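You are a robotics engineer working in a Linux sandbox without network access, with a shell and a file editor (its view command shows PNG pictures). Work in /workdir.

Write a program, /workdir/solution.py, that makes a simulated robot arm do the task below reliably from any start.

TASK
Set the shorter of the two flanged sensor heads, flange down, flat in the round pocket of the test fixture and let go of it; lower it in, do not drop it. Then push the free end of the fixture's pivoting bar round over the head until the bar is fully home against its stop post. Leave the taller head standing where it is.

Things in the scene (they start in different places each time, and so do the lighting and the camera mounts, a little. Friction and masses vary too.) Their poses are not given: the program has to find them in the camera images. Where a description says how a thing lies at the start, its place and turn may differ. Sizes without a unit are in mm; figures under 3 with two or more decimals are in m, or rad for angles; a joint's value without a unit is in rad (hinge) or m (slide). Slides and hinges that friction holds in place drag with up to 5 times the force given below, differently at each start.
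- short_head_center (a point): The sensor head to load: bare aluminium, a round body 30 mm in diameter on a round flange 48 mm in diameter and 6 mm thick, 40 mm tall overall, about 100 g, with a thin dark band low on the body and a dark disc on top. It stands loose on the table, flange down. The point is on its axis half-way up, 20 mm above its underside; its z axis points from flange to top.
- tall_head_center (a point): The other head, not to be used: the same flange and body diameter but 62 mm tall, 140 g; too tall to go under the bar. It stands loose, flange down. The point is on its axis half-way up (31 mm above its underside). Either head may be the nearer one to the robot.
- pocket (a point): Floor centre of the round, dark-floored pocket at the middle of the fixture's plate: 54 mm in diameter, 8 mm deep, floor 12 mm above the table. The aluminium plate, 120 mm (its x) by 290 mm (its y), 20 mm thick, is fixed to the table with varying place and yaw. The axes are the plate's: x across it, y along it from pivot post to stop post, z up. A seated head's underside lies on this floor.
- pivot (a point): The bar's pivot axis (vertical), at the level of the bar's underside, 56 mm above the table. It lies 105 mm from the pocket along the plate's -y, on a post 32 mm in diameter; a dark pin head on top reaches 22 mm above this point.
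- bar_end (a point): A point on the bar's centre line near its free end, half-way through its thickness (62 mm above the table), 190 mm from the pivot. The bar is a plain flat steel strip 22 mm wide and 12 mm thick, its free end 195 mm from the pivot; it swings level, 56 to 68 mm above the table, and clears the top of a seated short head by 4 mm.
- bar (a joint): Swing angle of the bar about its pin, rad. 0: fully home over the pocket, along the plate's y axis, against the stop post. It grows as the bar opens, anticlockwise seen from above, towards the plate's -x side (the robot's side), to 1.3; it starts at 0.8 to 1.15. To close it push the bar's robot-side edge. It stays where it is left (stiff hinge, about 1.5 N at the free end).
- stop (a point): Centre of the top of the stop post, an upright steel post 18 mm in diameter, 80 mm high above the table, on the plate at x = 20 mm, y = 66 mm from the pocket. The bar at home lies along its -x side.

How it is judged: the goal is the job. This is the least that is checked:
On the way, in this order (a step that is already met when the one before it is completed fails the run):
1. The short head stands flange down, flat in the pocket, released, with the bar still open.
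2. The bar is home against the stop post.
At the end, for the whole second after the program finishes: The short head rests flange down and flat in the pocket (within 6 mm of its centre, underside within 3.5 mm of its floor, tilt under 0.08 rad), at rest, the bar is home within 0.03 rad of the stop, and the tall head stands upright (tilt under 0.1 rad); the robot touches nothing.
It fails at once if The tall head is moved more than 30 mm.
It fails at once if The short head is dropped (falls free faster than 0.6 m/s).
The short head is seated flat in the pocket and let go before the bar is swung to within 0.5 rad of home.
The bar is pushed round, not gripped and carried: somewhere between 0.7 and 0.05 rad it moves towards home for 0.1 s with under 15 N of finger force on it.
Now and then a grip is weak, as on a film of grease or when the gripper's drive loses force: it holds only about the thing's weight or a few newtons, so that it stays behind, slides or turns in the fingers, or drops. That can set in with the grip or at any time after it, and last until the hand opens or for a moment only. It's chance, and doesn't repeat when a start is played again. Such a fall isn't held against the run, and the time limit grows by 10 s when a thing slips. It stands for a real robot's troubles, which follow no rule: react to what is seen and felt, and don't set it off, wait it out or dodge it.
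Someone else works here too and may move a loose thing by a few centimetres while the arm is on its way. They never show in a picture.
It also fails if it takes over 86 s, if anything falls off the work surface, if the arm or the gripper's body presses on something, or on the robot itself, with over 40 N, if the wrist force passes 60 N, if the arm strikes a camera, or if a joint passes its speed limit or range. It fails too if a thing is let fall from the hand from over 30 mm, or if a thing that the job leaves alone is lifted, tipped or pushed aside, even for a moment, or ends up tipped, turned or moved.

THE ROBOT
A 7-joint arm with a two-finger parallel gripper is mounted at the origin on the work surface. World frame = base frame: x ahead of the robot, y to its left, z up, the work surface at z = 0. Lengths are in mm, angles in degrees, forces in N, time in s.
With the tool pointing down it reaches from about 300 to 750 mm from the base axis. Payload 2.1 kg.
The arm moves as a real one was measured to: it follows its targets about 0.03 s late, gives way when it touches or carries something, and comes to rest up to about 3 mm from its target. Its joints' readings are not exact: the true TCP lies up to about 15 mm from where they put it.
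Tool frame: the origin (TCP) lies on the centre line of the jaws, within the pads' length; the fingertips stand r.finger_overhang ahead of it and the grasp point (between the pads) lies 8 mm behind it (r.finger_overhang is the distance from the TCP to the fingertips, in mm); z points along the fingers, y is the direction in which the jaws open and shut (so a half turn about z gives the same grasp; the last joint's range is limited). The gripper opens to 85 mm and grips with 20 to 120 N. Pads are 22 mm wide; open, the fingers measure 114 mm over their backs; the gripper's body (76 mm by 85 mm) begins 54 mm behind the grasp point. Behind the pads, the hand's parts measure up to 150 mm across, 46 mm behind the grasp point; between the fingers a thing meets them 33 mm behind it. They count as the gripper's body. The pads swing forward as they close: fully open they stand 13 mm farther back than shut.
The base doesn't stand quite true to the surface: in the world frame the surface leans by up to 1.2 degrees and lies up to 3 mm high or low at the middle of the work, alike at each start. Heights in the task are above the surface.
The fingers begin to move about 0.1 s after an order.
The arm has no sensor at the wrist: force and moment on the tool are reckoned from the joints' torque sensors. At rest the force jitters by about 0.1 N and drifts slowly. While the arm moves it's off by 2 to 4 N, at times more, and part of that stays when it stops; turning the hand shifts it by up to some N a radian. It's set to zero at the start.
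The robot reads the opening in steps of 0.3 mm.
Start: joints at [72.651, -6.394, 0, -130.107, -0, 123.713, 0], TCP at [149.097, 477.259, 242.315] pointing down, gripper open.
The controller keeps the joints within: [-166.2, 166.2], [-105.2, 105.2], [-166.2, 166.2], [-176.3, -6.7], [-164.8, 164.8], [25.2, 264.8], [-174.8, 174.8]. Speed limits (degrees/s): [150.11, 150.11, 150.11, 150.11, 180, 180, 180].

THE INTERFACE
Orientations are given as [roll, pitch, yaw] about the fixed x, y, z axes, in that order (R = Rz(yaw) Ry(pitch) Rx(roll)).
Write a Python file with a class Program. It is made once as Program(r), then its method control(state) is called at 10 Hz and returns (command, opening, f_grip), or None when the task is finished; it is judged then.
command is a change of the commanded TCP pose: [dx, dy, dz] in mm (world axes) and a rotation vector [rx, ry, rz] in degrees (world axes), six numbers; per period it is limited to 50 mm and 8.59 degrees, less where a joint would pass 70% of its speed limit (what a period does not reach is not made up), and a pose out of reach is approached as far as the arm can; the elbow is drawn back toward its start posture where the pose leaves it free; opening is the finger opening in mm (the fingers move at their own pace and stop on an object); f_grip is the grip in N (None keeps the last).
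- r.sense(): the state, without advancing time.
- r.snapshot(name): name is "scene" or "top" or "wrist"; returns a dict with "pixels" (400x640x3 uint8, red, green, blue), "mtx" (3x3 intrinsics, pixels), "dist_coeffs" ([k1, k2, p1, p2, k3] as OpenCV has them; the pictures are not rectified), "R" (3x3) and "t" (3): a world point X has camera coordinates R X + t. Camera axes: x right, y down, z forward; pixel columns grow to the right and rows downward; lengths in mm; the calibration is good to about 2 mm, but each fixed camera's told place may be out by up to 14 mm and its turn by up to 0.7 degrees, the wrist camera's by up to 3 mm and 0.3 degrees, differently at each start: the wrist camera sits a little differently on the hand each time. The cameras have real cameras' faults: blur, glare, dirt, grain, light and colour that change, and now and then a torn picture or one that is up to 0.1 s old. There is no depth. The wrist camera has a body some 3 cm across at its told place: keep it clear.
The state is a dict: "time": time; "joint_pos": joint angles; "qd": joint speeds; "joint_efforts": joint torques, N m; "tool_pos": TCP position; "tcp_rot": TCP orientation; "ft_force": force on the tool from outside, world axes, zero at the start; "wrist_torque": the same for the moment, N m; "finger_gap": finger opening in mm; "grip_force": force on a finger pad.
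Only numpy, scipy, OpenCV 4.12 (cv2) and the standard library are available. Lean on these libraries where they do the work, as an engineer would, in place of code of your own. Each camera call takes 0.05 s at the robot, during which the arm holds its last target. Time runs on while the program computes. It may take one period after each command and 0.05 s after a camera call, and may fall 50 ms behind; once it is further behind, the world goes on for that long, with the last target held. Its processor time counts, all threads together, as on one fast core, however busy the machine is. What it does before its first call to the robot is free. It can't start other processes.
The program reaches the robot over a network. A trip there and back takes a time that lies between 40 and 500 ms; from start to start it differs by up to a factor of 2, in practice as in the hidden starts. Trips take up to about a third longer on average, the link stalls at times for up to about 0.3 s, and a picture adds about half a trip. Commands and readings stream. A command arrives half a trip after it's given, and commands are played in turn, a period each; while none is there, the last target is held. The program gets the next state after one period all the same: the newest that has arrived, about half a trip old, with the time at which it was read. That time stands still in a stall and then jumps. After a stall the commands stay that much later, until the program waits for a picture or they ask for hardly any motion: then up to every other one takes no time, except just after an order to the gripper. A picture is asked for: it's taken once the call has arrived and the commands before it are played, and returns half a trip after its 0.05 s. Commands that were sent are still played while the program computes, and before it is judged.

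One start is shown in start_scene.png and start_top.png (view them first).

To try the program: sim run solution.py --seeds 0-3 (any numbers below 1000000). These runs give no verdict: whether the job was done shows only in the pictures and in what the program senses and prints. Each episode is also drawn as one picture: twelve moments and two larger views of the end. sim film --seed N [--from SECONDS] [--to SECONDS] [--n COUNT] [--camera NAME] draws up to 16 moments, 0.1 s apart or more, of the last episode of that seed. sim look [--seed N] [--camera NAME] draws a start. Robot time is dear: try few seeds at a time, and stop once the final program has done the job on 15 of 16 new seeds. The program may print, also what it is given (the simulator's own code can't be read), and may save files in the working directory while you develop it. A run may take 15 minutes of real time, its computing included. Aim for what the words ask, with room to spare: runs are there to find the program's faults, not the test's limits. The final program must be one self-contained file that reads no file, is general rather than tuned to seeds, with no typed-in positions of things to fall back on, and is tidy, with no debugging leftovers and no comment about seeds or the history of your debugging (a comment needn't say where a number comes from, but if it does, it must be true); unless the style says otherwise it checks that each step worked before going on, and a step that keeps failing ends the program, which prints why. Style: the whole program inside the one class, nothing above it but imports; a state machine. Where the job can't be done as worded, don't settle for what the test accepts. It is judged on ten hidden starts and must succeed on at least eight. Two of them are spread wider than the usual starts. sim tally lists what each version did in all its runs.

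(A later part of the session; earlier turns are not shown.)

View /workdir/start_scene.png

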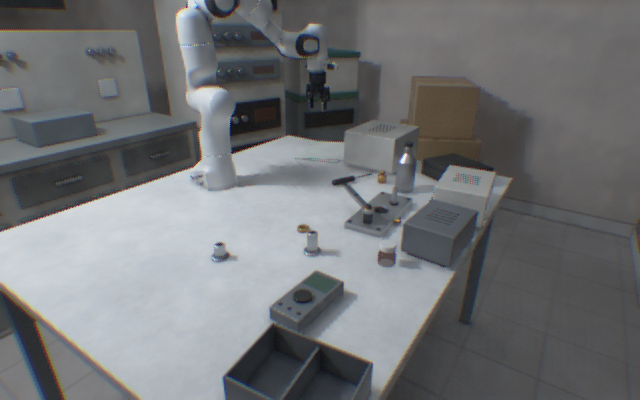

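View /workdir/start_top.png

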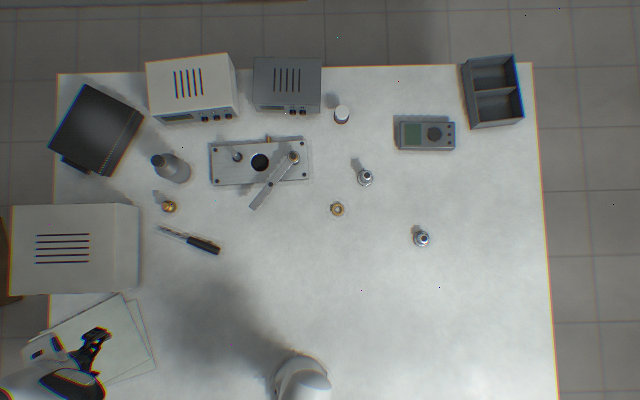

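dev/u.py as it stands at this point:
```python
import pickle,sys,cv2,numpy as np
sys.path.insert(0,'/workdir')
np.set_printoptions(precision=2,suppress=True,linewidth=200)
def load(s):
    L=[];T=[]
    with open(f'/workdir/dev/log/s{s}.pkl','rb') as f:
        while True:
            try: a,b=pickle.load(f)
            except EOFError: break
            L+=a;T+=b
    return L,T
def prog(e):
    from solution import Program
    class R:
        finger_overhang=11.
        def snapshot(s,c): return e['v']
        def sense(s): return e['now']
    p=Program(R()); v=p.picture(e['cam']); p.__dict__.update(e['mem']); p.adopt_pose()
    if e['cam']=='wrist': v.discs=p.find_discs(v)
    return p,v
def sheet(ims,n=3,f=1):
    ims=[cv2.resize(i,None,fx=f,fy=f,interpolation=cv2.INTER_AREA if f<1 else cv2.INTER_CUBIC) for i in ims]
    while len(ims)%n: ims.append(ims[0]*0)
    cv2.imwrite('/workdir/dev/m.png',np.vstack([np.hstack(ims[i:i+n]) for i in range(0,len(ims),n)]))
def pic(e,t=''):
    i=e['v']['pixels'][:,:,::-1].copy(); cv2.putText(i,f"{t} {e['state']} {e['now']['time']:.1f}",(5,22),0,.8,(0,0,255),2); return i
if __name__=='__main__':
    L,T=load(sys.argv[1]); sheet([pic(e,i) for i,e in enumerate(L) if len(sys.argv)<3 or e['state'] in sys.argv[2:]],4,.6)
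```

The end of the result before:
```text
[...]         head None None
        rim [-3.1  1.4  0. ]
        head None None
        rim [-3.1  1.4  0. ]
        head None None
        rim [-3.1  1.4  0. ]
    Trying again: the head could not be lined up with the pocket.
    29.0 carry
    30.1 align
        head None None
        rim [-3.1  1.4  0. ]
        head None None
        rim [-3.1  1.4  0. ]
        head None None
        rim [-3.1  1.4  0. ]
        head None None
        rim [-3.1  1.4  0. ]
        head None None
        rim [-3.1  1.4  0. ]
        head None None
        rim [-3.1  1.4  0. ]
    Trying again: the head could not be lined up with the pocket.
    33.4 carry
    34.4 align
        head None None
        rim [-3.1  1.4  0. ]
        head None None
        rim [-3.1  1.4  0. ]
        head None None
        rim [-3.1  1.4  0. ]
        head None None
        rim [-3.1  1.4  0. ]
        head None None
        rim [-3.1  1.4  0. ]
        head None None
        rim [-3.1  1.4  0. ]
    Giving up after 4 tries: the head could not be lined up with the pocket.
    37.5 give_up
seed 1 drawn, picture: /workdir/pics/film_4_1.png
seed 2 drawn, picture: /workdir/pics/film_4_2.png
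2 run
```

```bash
cd /workdir/dev; python3 -c "
from u import *
ims=[]
for s,idx in ((1,[1,2,4,5]),(2,[6,7,8,9,10])):
  L,T=load(s)
  for i in idx:
    p,v=prog(L[i]); ims.append(pic(L[i],i)); hd=p.head_discs(v); print(s,i,v.centre)
    for d in v.discs: print('   ',d.slope,round(d.size*390,2),round(d.misfit,3),any(d is h for h in hd),p.head_top(v,d))
sheet(ims,3,1)
"
```

View /workdir/dev/m.png

```text
1 1 [547.69  80.6  365.85]
    [ 0.11 -0.24] 9.3 0.009 True [586.48  -7.44   5.37]
    [ 0.26 -0.  ] 32.43 0.009 True [575.08  80.48 262.41]
    [-0.02  0.29] 7.09 0.017 True [ 536.76  218.15 -107.04]
    [ 0.31 -0.42] 7.92 0.031 True [677.1  -96.76 -57.86]
    [ 0.57 -0.3 ] 8.5 0.031 True [770.93 -37.83 -28.7 ]
    [0.23 0.41] 7.82 0.038 True [647.14 256.28 -62.92]
    [ 0.47 -0.33] 19.93 0.084 False [627.44  24.36 197.57]
1 2 [511.78 -88.59 347.78]
    [0.38 0.51] 33.77 0.006 True [549.69 -37.5  248.45]
    [ 0.37 -0.25] 11.46 0.007 True [ 618.68 -161.96   55.03]
    [0.24 0.35] 10.39 0.023 True [588.51  25.02  25.06]
    [0.43 0.08] 7.92 0.026 True [692.95 -52.84 -75.57]
    [0.08 0.82] 9.41 0.045 True [539.29 202.98  -8.77]
    [0.63 0.27] 21.59 0.05 False [609.38 -46.8  192.43]
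    [0.35 0.95] 12.39 0.057 False [605.71 167.82  77.  ]
    [0.7  0.21] 9.2 0.084 False [767.81 -11.57 -16.74]
1 4 [ 382.97 -197.46  348.34]
    [0.23 0.16] 33.81 0.041 True [ 406.05 -181.69  249.13]
    [0.23 0.18] 24.97 0.046 True [ 414.42 -173.75  214.05]
    [0.8  0.11] 13.83 0.072 False [ 575.92 -169.83  105.87]
1 5 [ 368.66 -307.54  346.07]
    [0.35 0.04] 12.97 0.019 True [ 458.12 -298.05   87.57]
    [0.26 0.5 ] 29.21 0.029 True [ 398.99 -250.54  231.23]
    [0.83 0.48] 14.03 0.049 True [ 568.08 -191.84  107.01]
2 6 [ 640.86 -225.64  267.56]
    [0.24 0.28] 15.56 0.009 True [ 691.74 -166.01   52.01]
    [-0.49  0.24] 38.56 0.036 True [ 598.   -204.76  180.58]
    [-0.34  0.69] 10.68 0.062 False [533.11  -8.47 -46.63]
2 7 [ 624.99 -206.41  224.35]
    [0.39 0.24] 19.69 0.005 True [ 691.16 -165.98   53.99]
    [-0.34  0.75] 13.67 0.062 False [542.61 -22.91 -21.04]
    [0.15 0.75] 12.06 0.073 False [666.91   2.69 -53.65]
2 8 [ 624.4  -206.16  171.33]
    [0.56 0.34] 27.74 0.007 True [ 692.29 -164.6    50.4 ]
2 9 [ 627.29 -204.7   180.92]
    [0.56 0.35] 30.35 0.017 True [ 688.81 -166.42   70.41]
    [0.18 0.96] 15.62 0.079 False [665.25   0.98 -33.83]
    [-0.23  0.2 ] 2.88 0.081 False [ 361.45   25.47 -982.8 ]
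2 10 [563.27  13.29 257.99]
    [-0.24  0.08] 14.69 0.013 True [507.46  31.1   29.7 ]
    [ 0.25 -0.24] 19.91 0.025 False [605.67 -26.64  89.52]
    [ 0.41 -0.3 ] 10.98 0.028 True [687.37 -79.06 -47.42]
    [ 0.25 -0.25] 32.61 0.067 False [588.63 -12.11 155.14]
```

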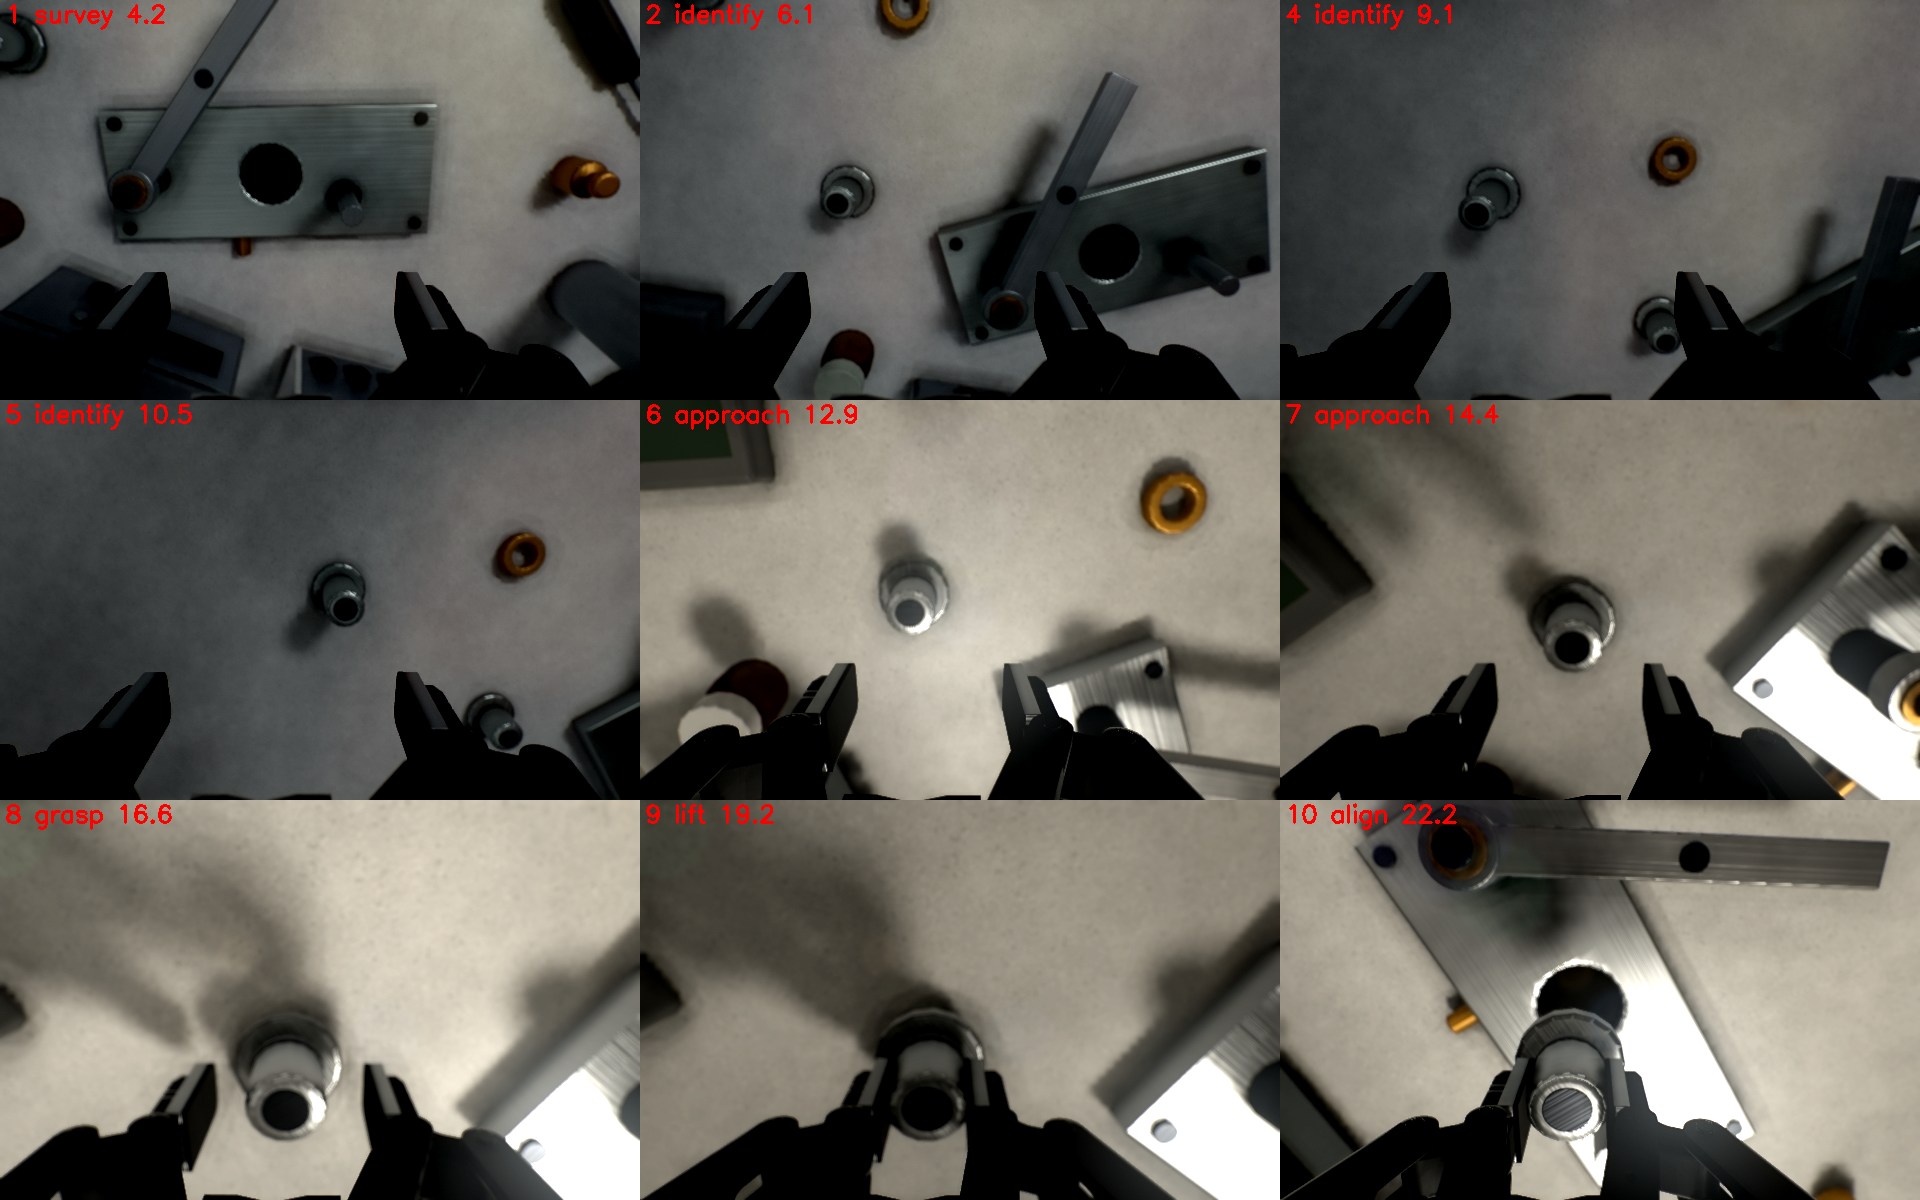

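```bash
cd /workdir/dev; python3 -c "
from u import *
ims=[]
def crop(im,u,v,w):
  c=im[max(v-w,0):v+w,u-w:u+w,::-1].astype(float); c=(c/c.max())**.6*255
  return cv2.resize(c.astype(np.uint8),(560,560),interpolation=cv2.INTER_CUBIC)
L,T=load(1);ims+=[crop(L[4]['v']['pixels'],208,200,45),crop(L[2]['v']['pixels'],206,195,45)]
L,T=load(2);ims+=[crop(L[7]['v']['pixels'],294,222,60),crop(L[8]['v']['pixels'],288,275,80),crop(L[9]['v']['pixels'],288,275,80),crop(L[10]['v']['pixels'],288,250,100)]
sheet(ims,3,1)
for n,st,p,o in T[135:225:2]: print(n,round(st['time'],2),st['tool_pos']-p,st['ft_force'],round(st['finger_gap'],1),round(st['grip_force'],1))
"
```

View /workdir/dev/m.png

```text
grasp 15.97 [-0.7  -0.12  4.06] [-0.4  -1.3   2.38] 58.0 0.0
grasp 16.18 [-0.74 -0.09  0.63] [ 0.3  -1.23  1.6 ] 58.0 0.0
grasp 16.38 [-0.19 -0.16  0.41] [ 0.77 -1.86  1.03] 58.0 0.0
grasp 16.79 [-1.18 -0.96  2.54] [ 0.9  -1.91  0.93] 58.0 0.0
grasp 17.04 [-1.81 -1.23  3.7 ] [ 0.54 -2.33  0.33] 58.0 0.0
grasp 17.24 [-1.13 -0.55  1.75] [-0.41 -2.09  0.29] 58.0 0.0
grasp 17.44 [-0.19  0.16 -0.16] [-1.12 -1.73 -0.45] 58.0 0.0
grasp 17.64 [0.08 0.1  0.09] [-0.79 -1.97 -0.62] 41.2 0.0
lift 17.84 [ 0.8  -0.01 -0.03] [-0.96 -2.06 -0.44] 28.3 59.6
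lift 18.04 [ 0.8   0.08 -5.34] [-1.02 -1.52  1.61] 28.3 59.9
lift 18.24 [  0.84   0.07 -11.42] [-1.   -1.15  1.03] 28.3 59.8
lift 18.44 [  1.35  -0.05 -11.75] [-2.   -1.63 -1.29] 28.3 59.6
lift 18.64 [ 1.46 -0.08 -3.7 ] [-0.63 -2.1  -2.11] 28.3 59.6
carry 18.84 [ 0.03 -0.   -3.29] [-0.23 -0.45 -2.15] 28.3 59.6
carry 19.41 [  0.07  -0.01 -23.89] [-0.62 -0.64 -3.49] 28.3 59.6
carry 19.61 [  0.72  -0.17 -38.74] [-0.96 -1.54 -2.78] 28.3 59.6
carry 19.81 [  0.19  -0.05 -29.22] [-0.38 -1.43 -2.8 ] 28.3 59.6
carry 20.01 [ 0.88 -2.68 -7.92] [-0.7  -2.58 -2.12] 28.3 59.6
carry 20.21 [  7.24 -21.9    1.8 ] [-0.93 -1.67 -2.54] 28.3 59.6
carry 20.41 [ 15.85 -43.85  -1.08] [-0.75 -4.68 -2.28] 28.3 59.6
carry 20.6 [ 21.1  -56.26   0.87] [ 0.78 -2.95 -1.24] 28.3 59.6
carry 20.8 [ 23.05 -61.89   0.11] [ 0.38 -4.06 -0.92] 28.3 59.6
carry 21.0 [ 21.97 -58.63   0.53] [ 0.68 -1.92  0.51] 28.3 59.6
carry 21.21 [ 17.29 -46.6    0.32] [ 0.92 -3.3  -0.83] 28.3 59.6
carry 21.41 [ 10.64 -28.5    0.36] [ 0.31 -1.48 -2.67] 28.3 59.6
align 21.61 [ 2.41 -6.13  0.3 ] [-0.23 -2.74 -0.88] 28.3 59.6
align 21.81 [-0.62  1.95  0.28] [ 0.45 -1.9  -1.41] 28.3 59.6
align 22.27 [ 0.05 -0.35 -0.01] [ 0.8  -0.85  0.01] 28.3 59.5
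align 22.48 [ 0.01 -0.17 -0.02] [ 0.03 -1.89 -0.88] 28.3 59.5
align 22.96 [ 0.01 -0.07 -0.01] [-0.19 -1.92 -1.23] 28.3 59.5
align 23.42 [ 0.01 -0.07 -0.  ] [-0.97 -1.66 -0.22] 28.3 59.5
align 23.62 [ 0.01 -0.16 -0.01] [-0.89 -1.58 -0.19] 28.3 59.5
align 24.09 [ 0.01 -0.09 -0.  ] [-0.83 -1.41  0.68] 28.3 59.5
align 24.6 [ 0.01 -0.06  0.  ] [-0.25 -1.87  0.6 ] 28.3 59.5
carry 24.8 [ 0.01 -0.13  0.  ] [-0.66 -1.98  0.53] 28.3 59.5
carry 25.26 [ 0.01 -0.06  0.05] [ 0.09 -2.12 -0.12] 28.3 59.5
carry 25.47 [-0.03 -0.09  0.04] [-0.55 -2.04 -0.05] 28.3 59.5
carry 25.66 [-0.23  0.06  0.  ] [-0.21 -2.41  0.32] 28.3 59.5
align 25.87 [0.11 0.05 0.11] [ 0.31 -1.86  0.04] 28.3 59.5
align 26.07 [ 0.19 -0.1   0.07] [ 1.16 -1.8  -0.04] 28.3 59.6
align 26.57 [ 0. -0.  0.] [ 0.68 -2.54 -0.49] 28.3 59.6
align 26.77 [ 0.01 -0.07 -0.01] [ 0.45 -2.95 -0.45] 28.3 59.6
align 27.22 [ 0.   -0.03 -0.  ] [ 0.23 -2.91 -0.28] 28.3 59.6
align 27.69 [ 0.   -0.02  0.  ] [ 0.2  -3.15  0.03] 28.3 59.6
align 27.89 [ 0.01 -0.05 -0.  ] [ 0.08 -3.26  0.09] 28.3 59.6
```

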